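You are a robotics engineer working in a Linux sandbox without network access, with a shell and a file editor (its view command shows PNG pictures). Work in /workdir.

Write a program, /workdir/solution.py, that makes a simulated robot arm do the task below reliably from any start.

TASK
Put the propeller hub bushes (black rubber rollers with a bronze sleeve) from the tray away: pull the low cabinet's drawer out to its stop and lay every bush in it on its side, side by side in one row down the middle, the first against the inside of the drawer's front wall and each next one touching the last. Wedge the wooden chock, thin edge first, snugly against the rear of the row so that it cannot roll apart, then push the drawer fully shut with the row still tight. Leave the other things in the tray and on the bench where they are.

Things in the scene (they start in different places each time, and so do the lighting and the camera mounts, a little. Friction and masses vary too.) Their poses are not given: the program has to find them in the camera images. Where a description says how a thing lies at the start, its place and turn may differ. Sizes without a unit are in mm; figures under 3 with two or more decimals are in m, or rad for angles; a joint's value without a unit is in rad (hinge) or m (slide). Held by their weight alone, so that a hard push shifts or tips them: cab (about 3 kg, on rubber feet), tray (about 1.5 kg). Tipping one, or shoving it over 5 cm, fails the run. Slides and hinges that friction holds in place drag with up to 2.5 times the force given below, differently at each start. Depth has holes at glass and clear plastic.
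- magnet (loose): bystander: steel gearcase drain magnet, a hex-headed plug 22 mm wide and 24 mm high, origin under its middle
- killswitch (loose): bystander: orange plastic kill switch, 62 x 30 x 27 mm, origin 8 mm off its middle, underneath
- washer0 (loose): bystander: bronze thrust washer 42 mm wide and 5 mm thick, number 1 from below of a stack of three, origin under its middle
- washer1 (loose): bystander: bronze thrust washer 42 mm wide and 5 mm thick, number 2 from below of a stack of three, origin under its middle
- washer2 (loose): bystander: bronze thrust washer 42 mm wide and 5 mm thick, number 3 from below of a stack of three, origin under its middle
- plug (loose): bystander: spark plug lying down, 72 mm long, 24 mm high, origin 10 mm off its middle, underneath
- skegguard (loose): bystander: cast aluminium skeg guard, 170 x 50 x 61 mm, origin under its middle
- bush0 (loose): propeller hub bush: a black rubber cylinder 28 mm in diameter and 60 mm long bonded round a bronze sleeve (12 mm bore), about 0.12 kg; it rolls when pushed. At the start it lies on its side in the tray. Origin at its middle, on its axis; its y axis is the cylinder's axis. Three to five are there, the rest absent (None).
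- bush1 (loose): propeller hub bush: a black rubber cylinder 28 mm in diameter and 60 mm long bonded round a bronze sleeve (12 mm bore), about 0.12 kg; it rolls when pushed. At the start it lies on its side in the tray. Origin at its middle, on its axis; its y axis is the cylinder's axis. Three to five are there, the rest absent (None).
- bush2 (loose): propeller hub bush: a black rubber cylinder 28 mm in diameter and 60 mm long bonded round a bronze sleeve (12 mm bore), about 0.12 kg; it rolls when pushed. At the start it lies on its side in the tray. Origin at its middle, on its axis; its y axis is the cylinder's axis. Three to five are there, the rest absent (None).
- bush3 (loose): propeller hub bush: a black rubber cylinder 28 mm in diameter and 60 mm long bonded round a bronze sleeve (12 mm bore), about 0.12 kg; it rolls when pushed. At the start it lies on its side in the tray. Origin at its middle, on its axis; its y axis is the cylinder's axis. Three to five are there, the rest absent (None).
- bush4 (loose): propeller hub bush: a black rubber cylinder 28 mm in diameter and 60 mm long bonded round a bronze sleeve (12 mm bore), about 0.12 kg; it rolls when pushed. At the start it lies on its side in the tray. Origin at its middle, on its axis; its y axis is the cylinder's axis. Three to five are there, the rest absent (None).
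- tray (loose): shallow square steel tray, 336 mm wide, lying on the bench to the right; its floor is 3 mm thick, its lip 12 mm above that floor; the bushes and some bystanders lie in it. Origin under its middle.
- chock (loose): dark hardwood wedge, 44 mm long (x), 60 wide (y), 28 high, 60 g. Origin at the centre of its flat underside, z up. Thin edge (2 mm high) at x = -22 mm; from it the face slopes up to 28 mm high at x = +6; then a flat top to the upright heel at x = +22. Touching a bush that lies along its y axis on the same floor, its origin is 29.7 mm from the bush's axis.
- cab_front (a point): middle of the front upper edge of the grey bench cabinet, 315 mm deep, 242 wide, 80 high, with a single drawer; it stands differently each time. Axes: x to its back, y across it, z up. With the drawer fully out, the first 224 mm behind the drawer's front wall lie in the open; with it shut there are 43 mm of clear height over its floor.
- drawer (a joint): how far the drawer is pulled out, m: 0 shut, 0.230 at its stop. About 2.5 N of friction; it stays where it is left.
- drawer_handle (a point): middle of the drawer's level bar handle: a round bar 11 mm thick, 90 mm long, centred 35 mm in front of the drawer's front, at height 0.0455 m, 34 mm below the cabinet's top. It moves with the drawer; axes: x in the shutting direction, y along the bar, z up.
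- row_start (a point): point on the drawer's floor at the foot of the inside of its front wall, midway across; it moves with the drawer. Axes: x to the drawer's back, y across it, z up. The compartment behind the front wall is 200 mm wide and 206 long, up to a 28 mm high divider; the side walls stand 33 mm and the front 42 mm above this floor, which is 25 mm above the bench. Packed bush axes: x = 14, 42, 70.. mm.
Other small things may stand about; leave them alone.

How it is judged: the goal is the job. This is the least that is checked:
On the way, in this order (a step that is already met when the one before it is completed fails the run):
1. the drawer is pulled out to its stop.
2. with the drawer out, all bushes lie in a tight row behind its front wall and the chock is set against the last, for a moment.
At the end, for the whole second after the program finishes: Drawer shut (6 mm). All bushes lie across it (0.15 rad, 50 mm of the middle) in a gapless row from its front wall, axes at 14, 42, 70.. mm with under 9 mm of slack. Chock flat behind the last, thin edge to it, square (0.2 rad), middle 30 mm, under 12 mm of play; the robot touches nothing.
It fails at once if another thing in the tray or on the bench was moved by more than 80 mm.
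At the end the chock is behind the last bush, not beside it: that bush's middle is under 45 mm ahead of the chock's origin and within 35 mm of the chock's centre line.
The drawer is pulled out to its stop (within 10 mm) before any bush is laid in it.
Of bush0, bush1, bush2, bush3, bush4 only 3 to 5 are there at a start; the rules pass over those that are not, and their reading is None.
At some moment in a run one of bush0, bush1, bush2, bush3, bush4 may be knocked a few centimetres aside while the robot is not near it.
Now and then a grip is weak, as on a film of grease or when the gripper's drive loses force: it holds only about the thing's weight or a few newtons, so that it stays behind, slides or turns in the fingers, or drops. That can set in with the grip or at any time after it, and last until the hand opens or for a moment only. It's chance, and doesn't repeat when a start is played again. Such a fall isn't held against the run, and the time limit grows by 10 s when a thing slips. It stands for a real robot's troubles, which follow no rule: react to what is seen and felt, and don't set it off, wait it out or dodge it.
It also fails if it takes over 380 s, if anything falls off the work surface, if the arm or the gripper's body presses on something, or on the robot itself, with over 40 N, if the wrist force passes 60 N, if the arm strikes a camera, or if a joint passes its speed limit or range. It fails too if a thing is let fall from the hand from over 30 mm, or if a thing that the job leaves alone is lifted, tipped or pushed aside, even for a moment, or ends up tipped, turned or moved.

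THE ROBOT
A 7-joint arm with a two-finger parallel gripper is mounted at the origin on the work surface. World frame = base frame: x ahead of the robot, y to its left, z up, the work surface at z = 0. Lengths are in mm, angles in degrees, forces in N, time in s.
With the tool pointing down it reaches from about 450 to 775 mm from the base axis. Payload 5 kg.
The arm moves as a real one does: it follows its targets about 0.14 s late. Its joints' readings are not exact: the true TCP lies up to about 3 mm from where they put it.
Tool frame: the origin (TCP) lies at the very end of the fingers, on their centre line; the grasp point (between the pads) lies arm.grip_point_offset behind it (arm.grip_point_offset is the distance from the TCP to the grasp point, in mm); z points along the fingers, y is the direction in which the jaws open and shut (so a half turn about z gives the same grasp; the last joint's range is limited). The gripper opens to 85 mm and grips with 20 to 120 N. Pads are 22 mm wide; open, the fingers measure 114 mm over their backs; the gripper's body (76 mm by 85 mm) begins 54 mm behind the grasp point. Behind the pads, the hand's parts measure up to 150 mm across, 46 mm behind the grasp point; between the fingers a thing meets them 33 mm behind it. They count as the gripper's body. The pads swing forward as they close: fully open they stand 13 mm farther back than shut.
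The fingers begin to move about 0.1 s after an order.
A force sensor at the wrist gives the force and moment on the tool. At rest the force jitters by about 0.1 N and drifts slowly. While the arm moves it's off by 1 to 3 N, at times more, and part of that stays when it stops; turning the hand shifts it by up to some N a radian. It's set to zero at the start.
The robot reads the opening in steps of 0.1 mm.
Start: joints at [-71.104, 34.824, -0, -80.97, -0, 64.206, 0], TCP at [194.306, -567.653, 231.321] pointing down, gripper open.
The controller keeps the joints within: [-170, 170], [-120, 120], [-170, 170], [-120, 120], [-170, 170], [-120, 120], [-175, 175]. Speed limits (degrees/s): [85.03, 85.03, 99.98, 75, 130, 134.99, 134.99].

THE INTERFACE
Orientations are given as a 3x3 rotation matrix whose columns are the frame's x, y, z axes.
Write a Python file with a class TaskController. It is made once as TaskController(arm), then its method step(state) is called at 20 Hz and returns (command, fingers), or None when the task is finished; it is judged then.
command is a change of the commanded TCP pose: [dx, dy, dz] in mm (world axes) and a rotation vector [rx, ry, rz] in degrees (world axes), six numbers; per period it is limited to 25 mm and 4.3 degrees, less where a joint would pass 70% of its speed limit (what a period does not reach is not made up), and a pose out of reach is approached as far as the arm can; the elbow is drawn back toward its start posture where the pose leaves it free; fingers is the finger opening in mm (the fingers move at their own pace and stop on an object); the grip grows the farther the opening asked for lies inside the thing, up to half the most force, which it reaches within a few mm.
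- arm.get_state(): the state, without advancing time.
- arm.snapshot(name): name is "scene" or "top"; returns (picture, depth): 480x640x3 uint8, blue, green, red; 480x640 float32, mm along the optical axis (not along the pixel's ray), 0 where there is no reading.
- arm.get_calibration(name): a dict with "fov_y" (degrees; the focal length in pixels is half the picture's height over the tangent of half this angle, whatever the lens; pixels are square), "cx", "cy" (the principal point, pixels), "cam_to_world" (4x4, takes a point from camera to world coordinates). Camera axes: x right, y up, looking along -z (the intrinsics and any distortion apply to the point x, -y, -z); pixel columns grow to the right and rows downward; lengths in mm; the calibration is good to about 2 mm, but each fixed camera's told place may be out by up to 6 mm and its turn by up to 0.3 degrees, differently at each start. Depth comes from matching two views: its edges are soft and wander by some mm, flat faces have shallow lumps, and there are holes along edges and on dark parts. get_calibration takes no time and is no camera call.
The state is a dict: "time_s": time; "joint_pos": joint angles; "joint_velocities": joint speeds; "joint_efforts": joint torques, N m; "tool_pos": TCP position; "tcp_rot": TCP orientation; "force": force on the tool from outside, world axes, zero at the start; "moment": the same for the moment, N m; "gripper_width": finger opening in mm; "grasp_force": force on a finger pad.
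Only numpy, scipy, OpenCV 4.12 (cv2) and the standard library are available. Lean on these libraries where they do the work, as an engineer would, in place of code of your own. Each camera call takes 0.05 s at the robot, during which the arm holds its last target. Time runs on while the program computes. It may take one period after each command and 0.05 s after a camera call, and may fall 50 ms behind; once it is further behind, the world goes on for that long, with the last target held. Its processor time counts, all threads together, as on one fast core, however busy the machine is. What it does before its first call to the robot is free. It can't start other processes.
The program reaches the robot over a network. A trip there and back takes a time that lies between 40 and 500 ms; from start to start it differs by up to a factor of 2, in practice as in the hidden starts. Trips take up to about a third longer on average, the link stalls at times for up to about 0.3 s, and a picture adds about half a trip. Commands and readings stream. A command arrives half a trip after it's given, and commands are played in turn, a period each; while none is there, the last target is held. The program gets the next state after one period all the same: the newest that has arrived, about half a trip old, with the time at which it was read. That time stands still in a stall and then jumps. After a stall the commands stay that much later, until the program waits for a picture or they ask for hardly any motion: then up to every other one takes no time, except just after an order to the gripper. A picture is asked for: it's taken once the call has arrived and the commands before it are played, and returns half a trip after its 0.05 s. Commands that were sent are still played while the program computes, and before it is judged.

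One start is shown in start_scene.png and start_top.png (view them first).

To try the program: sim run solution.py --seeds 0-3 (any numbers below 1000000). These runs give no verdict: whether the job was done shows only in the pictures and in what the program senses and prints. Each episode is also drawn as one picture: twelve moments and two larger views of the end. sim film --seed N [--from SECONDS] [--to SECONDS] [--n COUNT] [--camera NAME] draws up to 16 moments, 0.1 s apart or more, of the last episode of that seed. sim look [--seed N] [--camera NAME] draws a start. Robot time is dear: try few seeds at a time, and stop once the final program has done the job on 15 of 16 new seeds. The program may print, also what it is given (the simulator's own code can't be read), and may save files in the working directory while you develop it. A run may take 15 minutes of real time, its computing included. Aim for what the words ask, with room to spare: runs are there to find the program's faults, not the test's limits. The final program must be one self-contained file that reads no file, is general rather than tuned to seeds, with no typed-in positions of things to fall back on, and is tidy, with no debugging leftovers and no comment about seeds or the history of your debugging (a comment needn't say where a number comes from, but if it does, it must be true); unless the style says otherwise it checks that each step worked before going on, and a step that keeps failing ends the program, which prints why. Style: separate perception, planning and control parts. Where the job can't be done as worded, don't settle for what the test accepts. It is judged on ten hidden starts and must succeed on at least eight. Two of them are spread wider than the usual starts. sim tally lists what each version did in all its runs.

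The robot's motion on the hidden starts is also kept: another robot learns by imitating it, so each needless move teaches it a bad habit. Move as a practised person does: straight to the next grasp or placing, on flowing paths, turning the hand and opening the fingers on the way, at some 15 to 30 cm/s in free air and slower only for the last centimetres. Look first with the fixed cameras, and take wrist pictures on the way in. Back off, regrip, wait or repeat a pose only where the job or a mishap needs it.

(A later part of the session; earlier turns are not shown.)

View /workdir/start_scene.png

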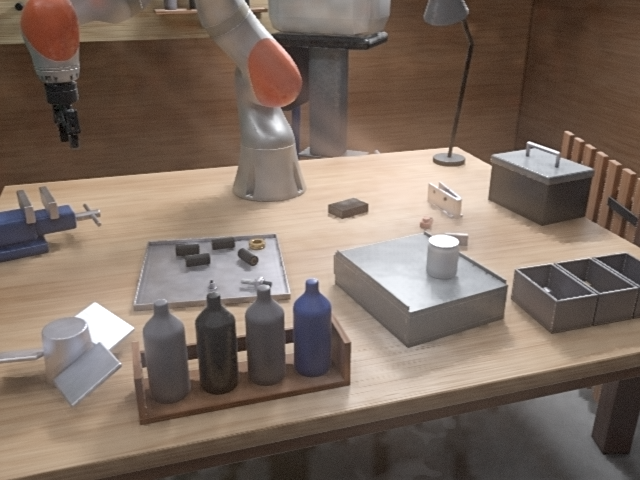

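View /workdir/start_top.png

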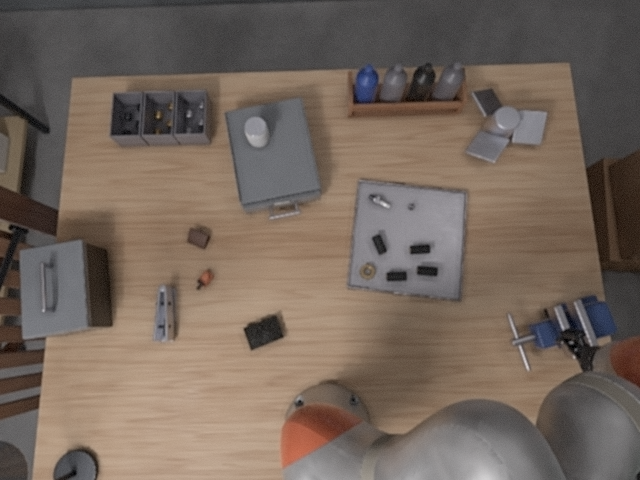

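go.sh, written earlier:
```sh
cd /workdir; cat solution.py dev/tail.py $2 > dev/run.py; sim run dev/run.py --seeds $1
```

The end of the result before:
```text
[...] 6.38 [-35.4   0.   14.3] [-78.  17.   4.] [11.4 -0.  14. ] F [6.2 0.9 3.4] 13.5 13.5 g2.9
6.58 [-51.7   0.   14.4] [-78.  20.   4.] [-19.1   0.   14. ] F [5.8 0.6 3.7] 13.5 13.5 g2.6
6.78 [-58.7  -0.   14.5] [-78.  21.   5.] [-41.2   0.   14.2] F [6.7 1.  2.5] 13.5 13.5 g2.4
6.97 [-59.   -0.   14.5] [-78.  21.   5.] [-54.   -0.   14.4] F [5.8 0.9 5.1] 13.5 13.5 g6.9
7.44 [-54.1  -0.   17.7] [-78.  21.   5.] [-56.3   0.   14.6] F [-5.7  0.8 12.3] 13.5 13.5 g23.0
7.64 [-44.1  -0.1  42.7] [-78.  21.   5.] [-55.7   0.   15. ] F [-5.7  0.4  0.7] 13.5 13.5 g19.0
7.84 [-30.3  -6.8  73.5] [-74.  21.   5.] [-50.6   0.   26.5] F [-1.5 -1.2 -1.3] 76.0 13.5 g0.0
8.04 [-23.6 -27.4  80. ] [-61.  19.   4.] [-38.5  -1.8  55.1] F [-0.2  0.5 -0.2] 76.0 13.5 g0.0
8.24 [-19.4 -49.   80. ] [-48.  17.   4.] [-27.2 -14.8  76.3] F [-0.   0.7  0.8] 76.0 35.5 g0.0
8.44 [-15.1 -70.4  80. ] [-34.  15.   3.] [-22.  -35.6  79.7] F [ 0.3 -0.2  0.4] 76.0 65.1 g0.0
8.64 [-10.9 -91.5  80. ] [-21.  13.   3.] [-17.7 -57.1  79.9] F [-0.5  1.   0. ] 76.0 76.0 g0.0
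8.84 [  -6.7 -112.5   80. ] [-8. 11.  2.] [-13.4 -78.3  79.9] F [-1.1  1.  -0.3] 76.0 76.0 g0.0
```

```bash
cd /workdir; sed -n 1,640p solution.py
```

```bash
cd /workdir; sed -n 641,1400p solution.py
```

```bash
cd /workdir/dev; cat go.sh tail.py audit.py stress1.py ed.py sheet.py lg.py; sim tally | tail -30
```

```text
"""Put the propeller hub bushes away in the cabinet's drawer, chock the row and shut the drawer.

Perception finds things with the top camera, planning chooses grasps and times paths, and control
plays the paths, feels for contact and runs the job.  Bushes and chock are held by their ends, so
the fingers never stand between two things that have to touch.  Pictures are taken while the fingers
open or close: with the arm in the drawer the tray is in view, and the other way round.

Lengths are in mm, angles in rad, forces in N.
"""
from collections import deque, namedtuple
from dataclasses import dataclass
from itertools import product

import cv2
import numpy as np
from scipy import ndimage
from scipy.optimize import least_squares
from scipy.spatial.transform import Rotation

cv2.setNumThreads(1)

# ======================================================================================
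# Geometry
# ======================================================================================

BUSH_R, BUSH_LEN = 14.0, 60.0
CHOCK_PROFILE = np.array([(-22, 0), (-22, 2), (6, 28), (22, 28), (22, 0)], float)
CHOCK_WIDTH, CHOCK_TO_BUSH = 60.0, 29.7
TRAY_WIDTH, TRAY_FLOOR, TRAY_LIP = 336.0, 3.0, 15.0
TOP_DEPTH, CAB_WIDTH, CAB_HEIGHT = 297.0, 242.0, 80.0    # the cabinet without the drawer's front
BAR_Z, BAR_R = 45.5, 5.5
BAR_TO_CABINET = 47.0       # from the bar to the top's front edge, with the drawer shut
BAR_TO_ROW = 53.0           # from the bar to the inside of the drawer's front wall
TRAVEL = 230.0
DRAWER_FLOOR, DRAWER_WIDTH, DRAWER_LENGTH = 25.0, 200.0, 206.0
BASE_RIM_R = 121.0          # the robot's foot
UP = np.array([0.0, 0.0, 1.0])


class JobFailed(Exception):
    """The job cannot go on; the message says why."""


def wrap(angle, period=2 * np.pi):
    return (angle + period / 2) % period - period / 2


def azimuth(point):
    return np.arctan2(point[1], point[0])


@dataclass(frozen=True)
class Frame:
    """A level frame.  A thing's frame lies under its middle, on whatever it rests on."""
    x: float
    y: float
    z: float
    yaw: float

    @property
    def origin(self):
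        return np.array([self.x, self.y, self.z])

    @property
    def axes(self):
        c, s = np.cos(self.yaw), np.sin(self.yaw)
        return np.array([[c, -s, 0], [s, c, 0], [0, 0, 1]])

    def to_world(self, points):
        return np.asarray(points, float) @ self.axes.T + self.origin

    def to_local(self, points):
        return (np.asarray(points, float) - self.origin) @ self.axes

    def moved(self, dx=0.0, dy=0.0, dz=0.0, turn=0.0):
        return Frame(*self.to_world([dx, dy, dz]), self.yaw + turn)

    def swung(self, angle):
        """This frame turned about the robot's base axis."""
        return Frame(*Frame(0, 0, 0, angle).to_world(self.origin), self.yaw + angle)

    def distance(self, other):
        return np.hypot(self.x - other.x, self.y - other.y)


def prism(profile, width):
    return np.array([(x, y, z) for x, z in profile for y in (-width / 2, width / 2)])


def grid(xs, ys, z):
    """Level points, shaped (len(xs), len(ys), 3)."""
    x, y = np.meshgrid(xs, ys, indexing="ij")
    return np.stack([x, y, np.full(x.shape, z)], -1)


def patch(x0, x1, y0, y1, z):
    """Points covering a level rectangle, which may be as thin as a line."""
    return grid(np.linspace(x0, x1, int((x1 - x0) / 4) + 2), np.linspace(y0, y1, int((y1 - y0) / 4) + 2),
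                z).reshape(-1, 3)


def rim(x0, x1, y0, y1, z):
    return np.vstack([patch(x, x, y0, y1, z) for x in (x0, x1)] + [patch(x0, x1, y, y, z) for y in (y0, y1)])


RING = np.linspace(0, 2 * np.pi, 20, endpoint=False)
BUSH_SHAPE = prism(BUSH_R * np.c_[np.cos(RING), 1 + np.sin(RING)], BUSH_LEN)
CHOCK_SHAPE = prism(CHOCK_PROFILE, CHOCK_WIDTH)
DRAWER_FRONT = prism([(-18, -15), (-18, 42), (-3, 42)], CAB_WIDTH)

# As obstacles, things are points along their tops.
BUSH_TOP = np.vstack([patch(x, x, 1 - BUSH_LEN / 2, BUSH_LEN / 2 - 1, BUSH_R + np.sqrt(BUSH_R ** 2 - x ** 2))
                      for x in np.linspace(1 - BUSH_R, BUSH_R - 1, 9)])
CHOCK_TOP = patch(-22, 22, -CHOCK_WIDTH / 2, CHOCK_WIDTH / 2, 28)
TRAY_TOP = rim(*np.array([-1, 1, -1, 1]) * (TRAY_WIDTH / 2 - 2), TRAY_LIP)
DRAWER_TOP = np.vstack([patch(0, TRAVEL, -108, -100, 33), patch(0, TRAVEL, 100, 108, 33),     # side walls
                        patch(-18, 0, -121, 121, 42), patch(DRAWER_LENGTH, DRAWER_LENGTH + 6, -100, 100, 28),
                        patch(-BAR_TO_ROW - BAR_R, -18, -45, 45, BAR_Z + BAR_R - DRAWER_FLOOR)])


# ======================================================================================
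# Perception
# ======================================================================================

BROWN = 18.0                # red less blue: the chock lies above this, the bushes below
OUTLINE_SHORTFALL = 0.007   # found by comparing seen and touched places


class Camera:
    """A fixed pinhole camera whose told pose can be corrected."""

    def __init__(self, calibration):
        self.focal = 240 / np.tan(np.radians(calibration["fov_y"]) / 2)
        self.centre = np.array([calibration["cx"], calibration["cy"]])
        pose = np.array(calibration["cam_to_world"], float)
        self.rot, self.pos = pose[:3, :3], pose[:3, 3]
        v, u = np.mgrid[:480, :640]
        self._rays = np.float32(np.stack([u - self.centre[0], self.centre[1] - v,
                                          np.full(u.shape, -self.focal)], -1) / self.focal)

    def project(self, points):
        p = (points - self.pos) @ self.rot
        return self.centre + self.focal * p[..., :2] / p[..., 2:] * (-1, 1)

    def cloud(self, depth):
        return cv2.transform(self._rays * depth[..., None], np.c_[self.rot, self.pos])

    def level(self, depth):
        """Correct tilt and height so that the bench comes to lie at z = 0."""
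        p = self.cloud(depth)[::3, ::3].reshape(-1, 3).astype(float)
        p = p[(abs(p[:, 2]) < 20) & (p[:, 0] > 0) & (np.hypot(p[:, 0], p[:, 1]) < 1100)]
        design, keep = np.c_[p[:, :2], np.ones(len(p))], np.ones(len(p), bool)
        for _ in range(6):
            plane = np.linalg.lstsq(design[keep], p[keep, 2], rcond=None)[0]
            off = p[:, 2] - design @ plane
            keep = abs(off) < 2 * off[keep].std() + 0.5
        self.rot = Rotation.from_rotvec([-plane[1], plane[0], 0]).as_matrix() @ self.rot
        self.pos[2] -= plane @ (self.pos[0], self.pos[1], 1)

    def swing(self, angle):
        axes = Frame(0, 0, 0, angle).axes
        self.rot, self.pos = axes @ self.rot, axes @ self.pos


class View:
    """The mean of some pictures, with small depth holes filled."""

    def __init__(self, camera, shots):
        self.camera = camera
        colour = sum(np.float32(picture) for picture, _ in shots) / len(shots)
        self.grey = cv2.cvtColor(colour, cv2.COLOR_BGR2GRAY)
        self.blue, green, red = cv2.split(colour)
        self.redness = red - self.blue
        self.warmth = self.redness / (self.blue + green + red + 1)    # about 0.12 on wood, 0 on grey
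        readings = sum(np.float32(depth > 0) for _, depth in shots)
        self.depth = np.float32(sum(depth for _, depth in shots) / np.maximum(readings, 1))
        for size in (3, 9):
            weight = cv2.blur(np.float32(self.depth > 0), (size, size))
            hole = (self.depth == 0) & (weight > 0.01)
            self.depth[hole] = cv2.blur(self.depth, (size, size))[hole] / weight[hole]
        self.locate()

    def locate(self):
        """Work out each pixel's place from the camera's present pose."""
        self.points = self.camera.cloud(self.depth)
        self.height = cv2.medianBlur(np.ascontiguousarray(self.points[..., 2]), 3)

    def sample(self, image, points):
        return self.sample_pixels(image, self.camera.project(points))

    @staticmethod
    def sample_pixels(image, uv, interpolation=cv2.INTER_LINEAR):
        uv = np.float32(uv)
        return cv2.remap(image, uv[..., 0], uv[..., 1], interpolation, borderMode=cv2.BORDER_REPLICATE)

    def outline_mask(self, points, margin):
        """The pixels within `margin` pixels of the convex outline of some points."""
        mask = np.zeros(self.grey.shape, np.uint8)
        hull = cv2.convexHull(np.rint(self.camera.project(points)).astype(np.int32))
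        cv2.fillConvexPoly(mask, hull, 1)
        cv2.polylines(mask, [hull], True, 1, 2 * margin + 1)
        return mask > 0

    def hides(self, frame):
        """Whether the arm is in the way of a bush or chock at this place."""
        return self.sample(self.height, frame.to_world(grid(range(-20, 21, 5), range(-36, 37, 6), 14))).max() > 110


def blobs(mask, least):
    """The connected parts of a mask, each as its pixels' (rows, columns)."""
    count, labels, stats, _ = cv2.connectedComponentsWithStats(mask.astype(np.uint8))
    for i in range(1, count):
        left, top, width, height, area = stats[i]
        if area >= least:
            rows, columns = np.nonzero(labels[top:top + height, left:left + width] == i)
            yield rows + top, columns + left


def opened(mask, size):
    return cv2.morphologyEx(np.uint8(mask), cv2.MORPH_OPEN, cv2.getStructuringElement(cv2.MORPH_ELLIPSE, (size, size)))


def bounding_frame(points):
    """The tightest rectangle round points: a frame with x along its long side, and both sides."""
    (x, y), (a, b), angle = cv2.minAreaRect(np.ascontiguousarray(points[:, :2], np.float32))
    return Frame(x, y, 0.0, wrap(np.radians(angle + 90 * (b > a)), np.pi)), max(a, b), min(a, b)


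def find_base_offset(view):
    """Where the camera sees the robot's base axis, from the dark line round its foot."""
    angle, radius = np.radians(np.arange(-75, 76, 1.5)), np.arange(-25, 25, 0.5)
    out = np.stack([np.cos(angle), np.sin(angle), 0 * angle], -1)
    polar = np.log(view.sample(view.grey, (BASE_RIM_R + radius)[:, None, None] * out).clip(1))
    valley = ndimage.gaussian_filter(polar, (5, 1.5), order=(2, 0))
    valley = np.clip(valley, *np.percentile(valley, (3, 97)))
    shifts = np.array(list(product(np.arange(-10, 10.1, 0.5), repeat=2)))
    rows = np.rint((shifts @ out[:, :2].T - radius[0]) / 0.5).astype(int)
    return shifts[valley[rows, np.arange(len(angle))].sum(1).argmax()]


def fit_edges(view, frame, edges, order):
    """Move a frame until its straight edges lie on steps (order 1) or ridges (order 0) in images.

    An edge is (points along it, outward normal, image)."""
    offsets = np.arange(-14, 14.1, 0.5)
    design, gaps = [], []
    for points, (nx, ny), image in edges:
        points = points.reshape(-1, 3)
        profile = view.sample(image, frame.to_world(points[:, None] + offsets[:, None] * (nx, ny, 0)))
        gaps.extend(offsets[ndimage.gaussian_filter(profile, (1, 4), order=(0, order)).argmax(1)])
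        design.extend((nx, ny, (x * ny - y * nx) / 100, abs(ny)) for x, y, _ in points)
    design, step = np.array(design), np.zeros(4)      # unknowns: shift in x and y, turn, extra width
    for loss in ("soft_l1", "cauchy"):
        step = least_squares(lambda s: design @ s - gaps, step, lambda s: design.copy(), loss=loss).x
    return frame.moved(step[0], step[1], turn=step[2] / 100)


def find_cabinet(view):
    """The frame under the middle of the top's front edge, x to the back."""
    along, across = np.arange(20, 280, 10.0), np.arange(-105, 106, 7.0)
    edges = [(grid(along, [CAB_WIDTH / 2], CAB_HEIGHT + 6), (0, 1), view.warmth),       # grey against wood
             (grid(along, [-CAB_WIDTH / 2], CAB_HEIGHT + 6), (0, -1), view.warmth),
             (grid([TOP_DEPTH], across, CAB_HEIGHT), (1, 0), view.warmth),
             (grid([0], across, CAB_HEIGHT), (-1, 0), -view.grey)]                      # the gap over the drawer
    for blob in blobs(opened(abs(view.height - CAB_HEIGHT) < 9, 9), 3000):
        frame, length, width = bounding_frame(view.points[blob])
        if abs(length - TOP_DEPTH) < 30 and abs(width - CAB_WIDTH) < 30:
            frame = frame.moved(turn=np.pi * (frame.axes[:, 0] @ frame.origin < 0))
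            return fit_edges(view, frame.moved(-TOP_DEPTH / 2), edges, order=1)
    return None


def find_bar(view, cabinet):
    """How far the drawer is out, to a few mm, from the handle's bar."""
    p = cabinet.to_local(view.points[abs(view.height - BAR_Z) < 10])
    x = p[(abs(p[:, 1]) < 28) & (p[:, 0] < -30) & (p[:, 0] > -BAR_TO_CABINET - TRAVEL - 20), 0]
    if len(x) < 10:
        raise JobFailed("the drawer's handle is not in view")
    return -np.median(x[x < np.percentile(x, 5) + 14]) - BAR_TO_CABINET


def find_tray(view):
    along, lip = np.arange(-150, 151, 10.0), TRAY_WIDTH / 2 - 2
    edges = [(grid([side * lip], along, TRAY_LIP - 3), (side, 0), view.height) for side in (1, -1)]
    edges += [(grid(along, [side * lip], TRAY_LIP - 3), (0, side), view.height) for side in (1, -1)]
    grey = (cv2.blur(view.warmth, (3, 3)) < 0.055) & (abs(view.height - 15) < 25)
    for blob in blobs(opened(grey, 7), 6000):
        frame, length, width = bounding_frame(view.points[blob])
        if abs(length - TRAY_WIDTH) < 35 and abs(width - TRAY_WIDTH) < 35:
            return fit_edges(view, frame, edges, order=0)
    raise JobFailed("the tray is not in view")


def fit_outline(view, image, shape, frame):
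    """Move a dark convex shape until its outline lies on the picture's edges.

    Returns the frame and the share of the outline that found an edge."""
    camera = view.camera
    for reach in (2.0, 1.5, 1.25):
        corners = frame.to_world(shape)
        pixels = camera.project(corners)
        ring = cv2.convexHull(np.float32(pixels), returnPoints=False).ravel()
        ring = np.append(ring, ring[0])
        sides = np.diff(pixels[ring], axis=0)
        along = np.r_[0, np.cumsum(np.hypot(*sides.T))]
        stations = np.arange(0.5, along[-1], 1.0)
        points = np.stack([np.interp(stations, along, corners[ring, i]) for i in range(3)], -1)
        side = sides[np.searchsorted(along, stations) - 1]
        normal = side[:, ::-1] * (1, -1) / np.hypot(*side.T)[:, None]
        uv = camera.project(points)

        steps = np.arange(-reach - 0.5, reach + 0.51, 0.125)
        profile = view.sample_pixels(image, uv[:, None] + steps[:, None] * normal[:, None], cv2.INTER_CUBIC)
        profile = np.sqrt(profile.clip(0))
        rise = profile[:, 8:] - profile[:, :-8]
        gap, strength = steps[4:-4][rise.argmax(1)], rise.max(1)

        # Unknowns: shift in x and y, turn, and an even swelling that takes up the blur.
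        moves = ((1, 0, 0), (0, 1, 0), np.cross(UP, points - frame.origin) / 30)
        design = np.stack([np.sum((camera.project(points + m) - uv) * normal, 1) for m in moves]
                          + [np.ones(len(uv))], -1)
        trust, miss = np.clip(strength / max(np.percentile(strength, 60), 0.1), 0.05, 1), np.zeros(len(uv))
        for _ in range(4):
            weight = trust / np.sqrt(1 + (miss / 0.4) ** 2)
            step = np.linalg.lstsq(design * weight[:, None], gap * weight, rcond=None)[0]
< truncated lines 326-338 >
...42.1, cell)
    templates = []
    for yaw in np.radians(np.arange(-90, 90, 10)):
        x, y, _ = np.moveaxis(abs(Frame(0, 0, 0, yaw).to_local(grid(span, span, 0))), -1, 0)
        body = (x < BUSH_R - 1) & (y < BUSH_LEN / 2 - 1)
        ends = (x < BUSH_R - 1) & (abs(y - BUSH_LEN / 2 - 6) < 4)
        flanks = (abs(x - BUSH_R - 5) < 3) & (y < BUSH_LEN / 2 - 1)
        templates.append((yaw, np.float32(body / body.sum() - 0.5 * ends / ends.sum() - 0.2 * flanks / flanks.sum())))
    return templates


CELL = 3.0
BUSH_TEMPLATES = bush_templates(CELL)


def split_into_bushes(view, blob, floor, likely_yaw):
    """The bushes that make up a dark blob, found one after the other."""
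    image = np.zeros(view.grey.shape, np.float32)
    image[blob] = 1
    ground = Frame(0, 0, floor, likely_yaw)
    points = ground.to_local(view.points[blob])
    low, high = points.min(0) - 12, points.max(0) + 12
    cells = ground.to_world(grid(np.arange(low[0], high[0], CELL), np.arange(low[1], high[1], CELL), BUSH_R))
    plan = view.sample(image, cells)
    while plan.sum() * CELL ** 2 > BUSH_R * BUSH_LEN:
        scores = np.array([cv2.filter2D(plan, -1, kernel, borderType=cv2.BORDER_CONSTANT)
                           for _, kernel in BUSH_TEMPLATES])
        turn, i, j = np.unravel_index(scores.argmax(), scores.shape)
        if scores[turn, i, j] < 0.55:
            return
        rough = Frame(*cells[i, j, :2], floor, likely_yaw + BUSH_TEMPLATES[turn][0])
        fine, support = fit_bush(view, fit_bush(view, rough)[0])
        frame = fine if support > 0.2 and fine.distance(rough) < 7 else rough
        plan[(abs(frame.to_local(cells))[..., :2] < (BUSH_R + 1, BUSH_LEN / 2 + 4)).all(-1)] = 0
        yield frame


def fit_chock(view, blob, floor):
    """The upright chock that best explains a blob, and its misfit in height."""
    rough = bounding_frame(view.points[blob])[0]
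    rows, columns = blob
    around = view.points[max(rows.min() - 8, 0):rows.max() + 9, max(columns.min() - 8, 0):columns.max() + 9]
    fits = []
    for turn in (np.pi / 2, -np.pi / 2):
        frame = rough.moved(dz=floor, turn=turn).moved(-5)
        for _ in range(2):
            frame, support = fit_outline(view, view.grey, CHOCK_SHAPE, frame)
        p = frame.to_local(around.reshape(-1, 3))
        p = p[(abs(p[:, 0] - 3) < 14) & (abs(p[:, 1]) < 24)]
        if support > 0.15 and len(p) > 50:
            miss = p[:, 2] - np.interp(p[:, 0], *CHOCK_PROFILE[1:4].T)
            fits.append((np.sqrt(np.mean(miss ** 2)), frame))
    return min(fits, key=lambda fit: fit[0], default=(np.inf, None))


class Scene:
    """What is known of the bench, kept up to date from the top camera."""

    def __init__(self, arm):
        self.arm = arm
        self.camera = Camera(arm.get_calibration("top"))
        view = self.view = View(self.camera, [arm.snapshot("top") for _ in range(3)])
        self.camera.level(view.depth)
        self.camera.pos[:2] -= find_base_offset(view)
        view.locate()
        self.bench = abs(view.height) < 5
        self.reachable = (view.points[..., 0] > 100) & (np.hypot(view.points[..., 0], view.points[..., 1]) < 900)

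        self.tray = find_tray(view)
        self._locate_cabinet(view)
        self.row = None             # foot of the front wall's inside, once the drawer is at its stop
        self.laid = 0               # bushes in the row
        self.chock = None           # None while its place is unknown
        self.aligned = False        # whether the camera has been aligned with the arm on a laid bush
        self.scenery = np.zeros(view.grey.shape, bool)
        self.loose = [bush for bush in self._find_bushes(self._dark()) if bush.z == TRAY_FLOOR]
        self.chock = self.find_chock()
        self.count = len(self.loose)
        if self.chock is None:
            raise JobFailed("the chock is not in view")
        if not 3 <= self.count <= 5:
            raise JobFailed(f"{self.count} bushes seen in the tray, where there should be three to five")
        self._map_scenery()

    def slot(self, index):
        return self.row.moved(BUSH_R * (1 + 2 * index))

    def seat(self):
        """Where the chock belongs."""
        return self.slot(self.count - 1).moved(CHOCK_TO_BUSH)

    def in_drawer(self, point):
        if self.row is None:
            return False
        x, y, _ = self.row.to_local(point)
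        return 0 < x < TRAVEL and abs(y) < DRAWER_WIDTH / 2

    def floor_at(self, point):
        if self.in_drawer(point):
            return DRAWER_FLOOR
        return TRAY_FLOOR if abs(self.tray.to_local(point)[:2]).max() < TRAY_WIDTH / 2 else 0.0

    def true_place(self, thing):
        """Outline fits fall a little short, towards the point under the camera."""
        return thing.origin + OUTLINE_SHORTFALL * np.r_[thing.origin[:2] - self.camera.pos[:2], 0]

    def bushes(self):
        return self.loose + [self.slot(index) for index in range(self.laid)]

    def obstacles(self, but=None):
        """Points on top of everything but one loose thing."""
        tops = [self.scenery_tops, self.tray.to_world(TRAY_TOP), self.row.to_world(DRAWER_TOP)]
        tops += [Frame(*self.true_place(b), b.yaw).to_world(BUSH_TOP) for b in self.bushes() if b is not but]
        if self.chock is not None and self.chock is not but:
            tops.append(self.chock.to_world(CHOCK_TOP))
        return np.vstack(tops)

    def look(self):
        """Update the row and the loose bushes; what has moved is watched until it lies still."""
        for _ in range(8):
            before = self.loose
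            self._update()
            if all(any(bush.distance(old) < 4 for old in before) for bush in self.loose):
                return

    def look_at_cabinet(self):
        self._locate_cabinet(View(self.camera, [self.arm.snapshot("top") for _ in range(2)]))

    def follow_cabinet(self):
        """Take the row along if the last view shows that the cabinet has been shoved."""
        cabinet = find_cabinet(self.view)
        if cabinet is not None:
            row = cabinet.moved(*self.cabinet.to_local(self.row.origin))
            if row.distance(self.row) > 5:
                self.cabinet, self.row = cabinet, row
                self.look()

    def chock_is_seated(self):
        if self.chock is None or self.laid < self.count:
            return False
        play, aside, _ = self.seat().to_local(self.chock.origin)
        return abs(play) < 6 and abs(aside) < 10 and abs(wrap(self.chock.yaw - self.row.yaw)) < 0.1

    def align(self):
        """Turn camera and map about the base so that the first bush is seen where the arm laid it.

        Returns the angle."""
        if self.aligned or self.laid != 1 or self.view.hides(self.slot(0)):
            return 0.0
        slot, ys = self.slot(0), np.arange(-42, 42.1, 0.25)
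        profile = self.view.sample(self.view.blue, slot.to_world(grid(range(-4, 9), ys, BUSH_R))).mean(0)
        slope = ndimage.gaussian_filter1d(np.sqrt(profile), 6, order=1)
        right, left = ys[slope.argmin()], ys[slope.argmax()]
        if abs(left - right - BUSH_LEN) > 8:
            return 0.0
        angle = -(left + right) / 2 / np.hypot(slot.x, slot.y)
        self.camera.swing(angle)
        self.scenery_tops = Frame(0, 0, 0, angle).to_world(self.scenery_tops)
        self.cabinet, self.tray, self.chock = (f.swung(angle) for f in (self.cabinet, self.tray, self.chock))
        self.loose = [bush.swung(angle) for bush in self.loose]
        self.aligned = True
        return angle

    def _locate_cabinet(self, view):
        self.cabinet = find_cabinet(view)
        if self.cabinet is None:
            raise JobFailed("the cabinet is not in view")
        self.drawer_out = find_bar(view, self.cabinet)

    def _update(self):
        view = self.view = View(self.camera, [self.arm.snapshot("top")])
        dark = self._dark()
        shade = np.float32(dark)
        slots = [self.slot(index) for index in range(self.count)]
        filled = [index < self.laid if view.hides(slot) else self._filled(shade, slot)
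                  for index, slot in enumerate(slots)]
        self.laid = (filled + [False]).index(False)

        placed = [slot for slot, full in zip(slots, filled) if full]
        loose = [bush for bush in self.loose if all(bush.distance(slot) > BUSH_R for slot in placed)]
        hidden = [bush for bush in loose if view.hides(bush)]
        still = [bush for bush in loose if bush not in hidden and self._still_there(shade, bush)]
        moved = self._find_bushes(self._without(dark, placed + still, self.chock))
        moved = [bush for bush in moved if not view.hides(bush)]
        self.loose = (placed[self.laid:] + still + moved + hidden)[:self.count - self.laid]

    def _without(self, mask, bushes, chock=None):
        """A mask less these things and less the drawer's front, which looks dark in shadow."""
        shapes = [bush.to_world(BUSH_SHAPE) for bush in bushes]
        shapes += [chock.to_world(CHOCK_SHAPE)] if chock else []
        shapes += [self.row.to_world(DRAWER_FRONT)] if self.row else []
        for corners in shapes:
            mask = mask & ~self.view.outline_mask(corners, 0)
        return opened(mask, 3) > 0

    def _cover(self, shade, frame, ys):
        return self.view.sample(shade, frame.to_world(grid(range(-7, 9, 2), ys, BUSH_R))).mean()

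    def _filled(self, shade, slot):
        """Whether a bush lies in this place of the row, allowing for the camera's error."""
        beside = max(self._cover(shade, slot, ys) for ys in ([-46, -43, -40], [40, 43, 46]))
        return self._cover(shade, slot, range(-22, 23, 2)) > 0.85 and beside < 0.5

    def _still_there(self, shade, bush):
        if self._cover(shade, bush, range(-22, 23, 2)) < 0.7:
            return False
        seen, support = fit_bush(self.view, bush)
        return support > 0.2 and seen.distance(bush) < 3 and abs(seen.yaw - bush.yaw) < 0.07

    def _dark(self, level=0.6):
        """Pixels of dark things that stand clear of the bench and are no part of the scenery."""
        view = self.view
        bench_grey = np.median(view.grey[::4, ::4][(self.bench & (view.height < 10))[::4, ::4]])
        mask = (view.grey < level * bench_grey) & (view.height > 11) & (view.height < 85)
        if self.row is not None:
            floor = view.outline_mask(self.row.to_world(rim(0, TRAVEL, -100, 100, 0)), 0)
            mask &= ~floor | (view.height > DRAWER_FLOOR + 9)
        return opened(mask & self.reachable & ~self.scenery, 3) > 0

    def _find_bushes(self, dark):
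        bushes = []
        for blob in blobs(dark, 100):
            floor = self.floor_at(np.median(self.view.points[blob], 0))
            rise = np.percentile(self.view.height[blob], 75) - floor
            may_be_chock = self.chock is None and np.median(self.view.redness[blob]) > BROWN
            if len(blob[0]) < 1600 and 15 < rise < 38 and not may_be_chock:
                bushes.extend(split_into_bushes(self.view, blob, floor, self.cabinet.yaw))
        return bushes

    def find_chock(self):
        """The chock, if it stands upright in the last view."""
        dark = self._without(self._dark(0.8), self.bushes())
        fits = [fit_chock(self.view, blob, self.floor_at(np.median(self.view.points[blob], 0)))
                for blob in blobs(opened(dark, 5), 90)
                if len(blob[0]) < 500 and np.median(self.view.redness[blob]) > 0.7 * BROWN]
        misfit, chock = min(fits, key=lambda fit: fit[0], default=(np.inf, None))
        return chock if misfit < 6 else None

    def _map_scenery(self):
        """Note everything that is to be left alone."""
        view = self.view
        height = cv2.GaussianBlur(view.height, (0, 0), 0.7)
        raised = (height > 7.5) & (height < 200) & self.reachable
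        in_tray = view.outline_mask(self.tray.to_world(TRAY_TOP), 2)
        raised &= ~in_tray | (height > TRAY_FLOOR + 5.5) & ndimage.binary_erosion(in_tray, iterations=6)
        dark_and_low = (height > 4) & (view.grey < 0.5 * np.median(view.grey[self.bench])) & ~in_tray
        raised = ndimage.binary_dilation(raised, iterations=4, mask=raised | dark_and_low)
        raised &= ~view.outline_mask(self.chock.to_world(CHOCK_SHAPE), 3)
        for bush in self.loose:
            raised &= ~view.outline_mask(bush.to_world(BUSH_SHAPE), 3)
        raised &= ~view.outline_mask(self.cabinet.to_world(rim(-BAR_TO_CABINET - 15, -15, -55, 55, BAR_Z)), 3)

        # Depth shrinks and flattens small things, so these are grown by a pixel or two.
        for blob in blobs(raised, 6):
            mask = np.zeros(raised.shape, np.uint8)
            mask[blob] = 1
            self.scenery |= (cv2.dilate(mask, None) if len(blob[0]) < 40 else mask) > 0
        self.scenery_tops = view.points[self.scenery].astype(float)
        self.scenery_tops[:, 2] = np.maximum(cv2.dilate(height, np.ones((7, 7)))[self.scenery] + 4, 20)
        self.scenery = cv2.dilate(np.uint8(self.scenery), None) > 0


# ======================================================================================
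# Planning
#
# A pose of the hand is six numbers: the TCP, the yaw of the tool's x axis, and the lean, a level
# vector that points where the wrist leans and is as long as the angle from upright.
# ======================================================================================

PERIOD = 0.05
SHOULDER = np.array([0.0, 0.0, 360.0])
UPPER_ARM, FOREARM, WRIST_TO_TCP = 420.0, 400.0, 299.4
WRIST_NEAR, WRIST_FAR = 417.0, 795.0        # usable distances from shoulder to wrist
WRIST_TURN = np.radians(173)
JOINT_SPEEDS = 0.58 * np.radians([85, 85, 75, 130, 135, 135])
TURN_SPEED = np.radians(78)
FREE_SPEED, UPRIGHT_SPEED, NEAR_SPEED, ACCELERATION = 280.0, 180.0, 70.0, 700.0
POSE_SCALE = np.array([1, 1, 1, 200, 300, 300.0])       # mm of path per unit of each pose number
CARRY_Z, BLEND = 105.0, 45.0
AMPLE_ROOM, TIGHT_ROOM, LEAST_ROOM = 6.5, 4.0, 1.0
RUBBER_GIVE = 0.8           # a bush gripped across is this much thinner
TIP_HEIGHT = 6.0            # of the closed fingertips over the floor, unless something is in their way

Waypoint = namedtuple("Waypoint", "pose speed blend fingers", defaults=(FREE_SPEED, 0.0, None))
# `offset` is the held thing's middle in the tool's frame; `room` is the fingers' least clearance.
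Grasp = namedtuple("Grasp", "thing pose opening width offset room")


def hand_rotation(pose):
    zero = 0 * pose[..., 3]
    lean = Rotation.from_rotvec(np.stack([-pose[..., 5], pose[..., 4], zero], -1))
    yaw = Rotation.from_rotvec(np.stack([zero, zero, pose[..., 3]], -1))
    return lean * yaw * Rotation.from_rotvec([np.pi, 0, 0])


def hand_axis(pose):
    """Unit vector from the fingertips towards the wrist."""
    angle = np.linalg.norm(pose[..., 4:], axis=-1, keepdims=True)
    return np.concatenate([pose[..., 4:] * np.sinc(angle / np.pi), np.cos(angle)], -1)


def shifted(pose, shift):
    return pose + np.r_[shift, 0, 0, 0]
```

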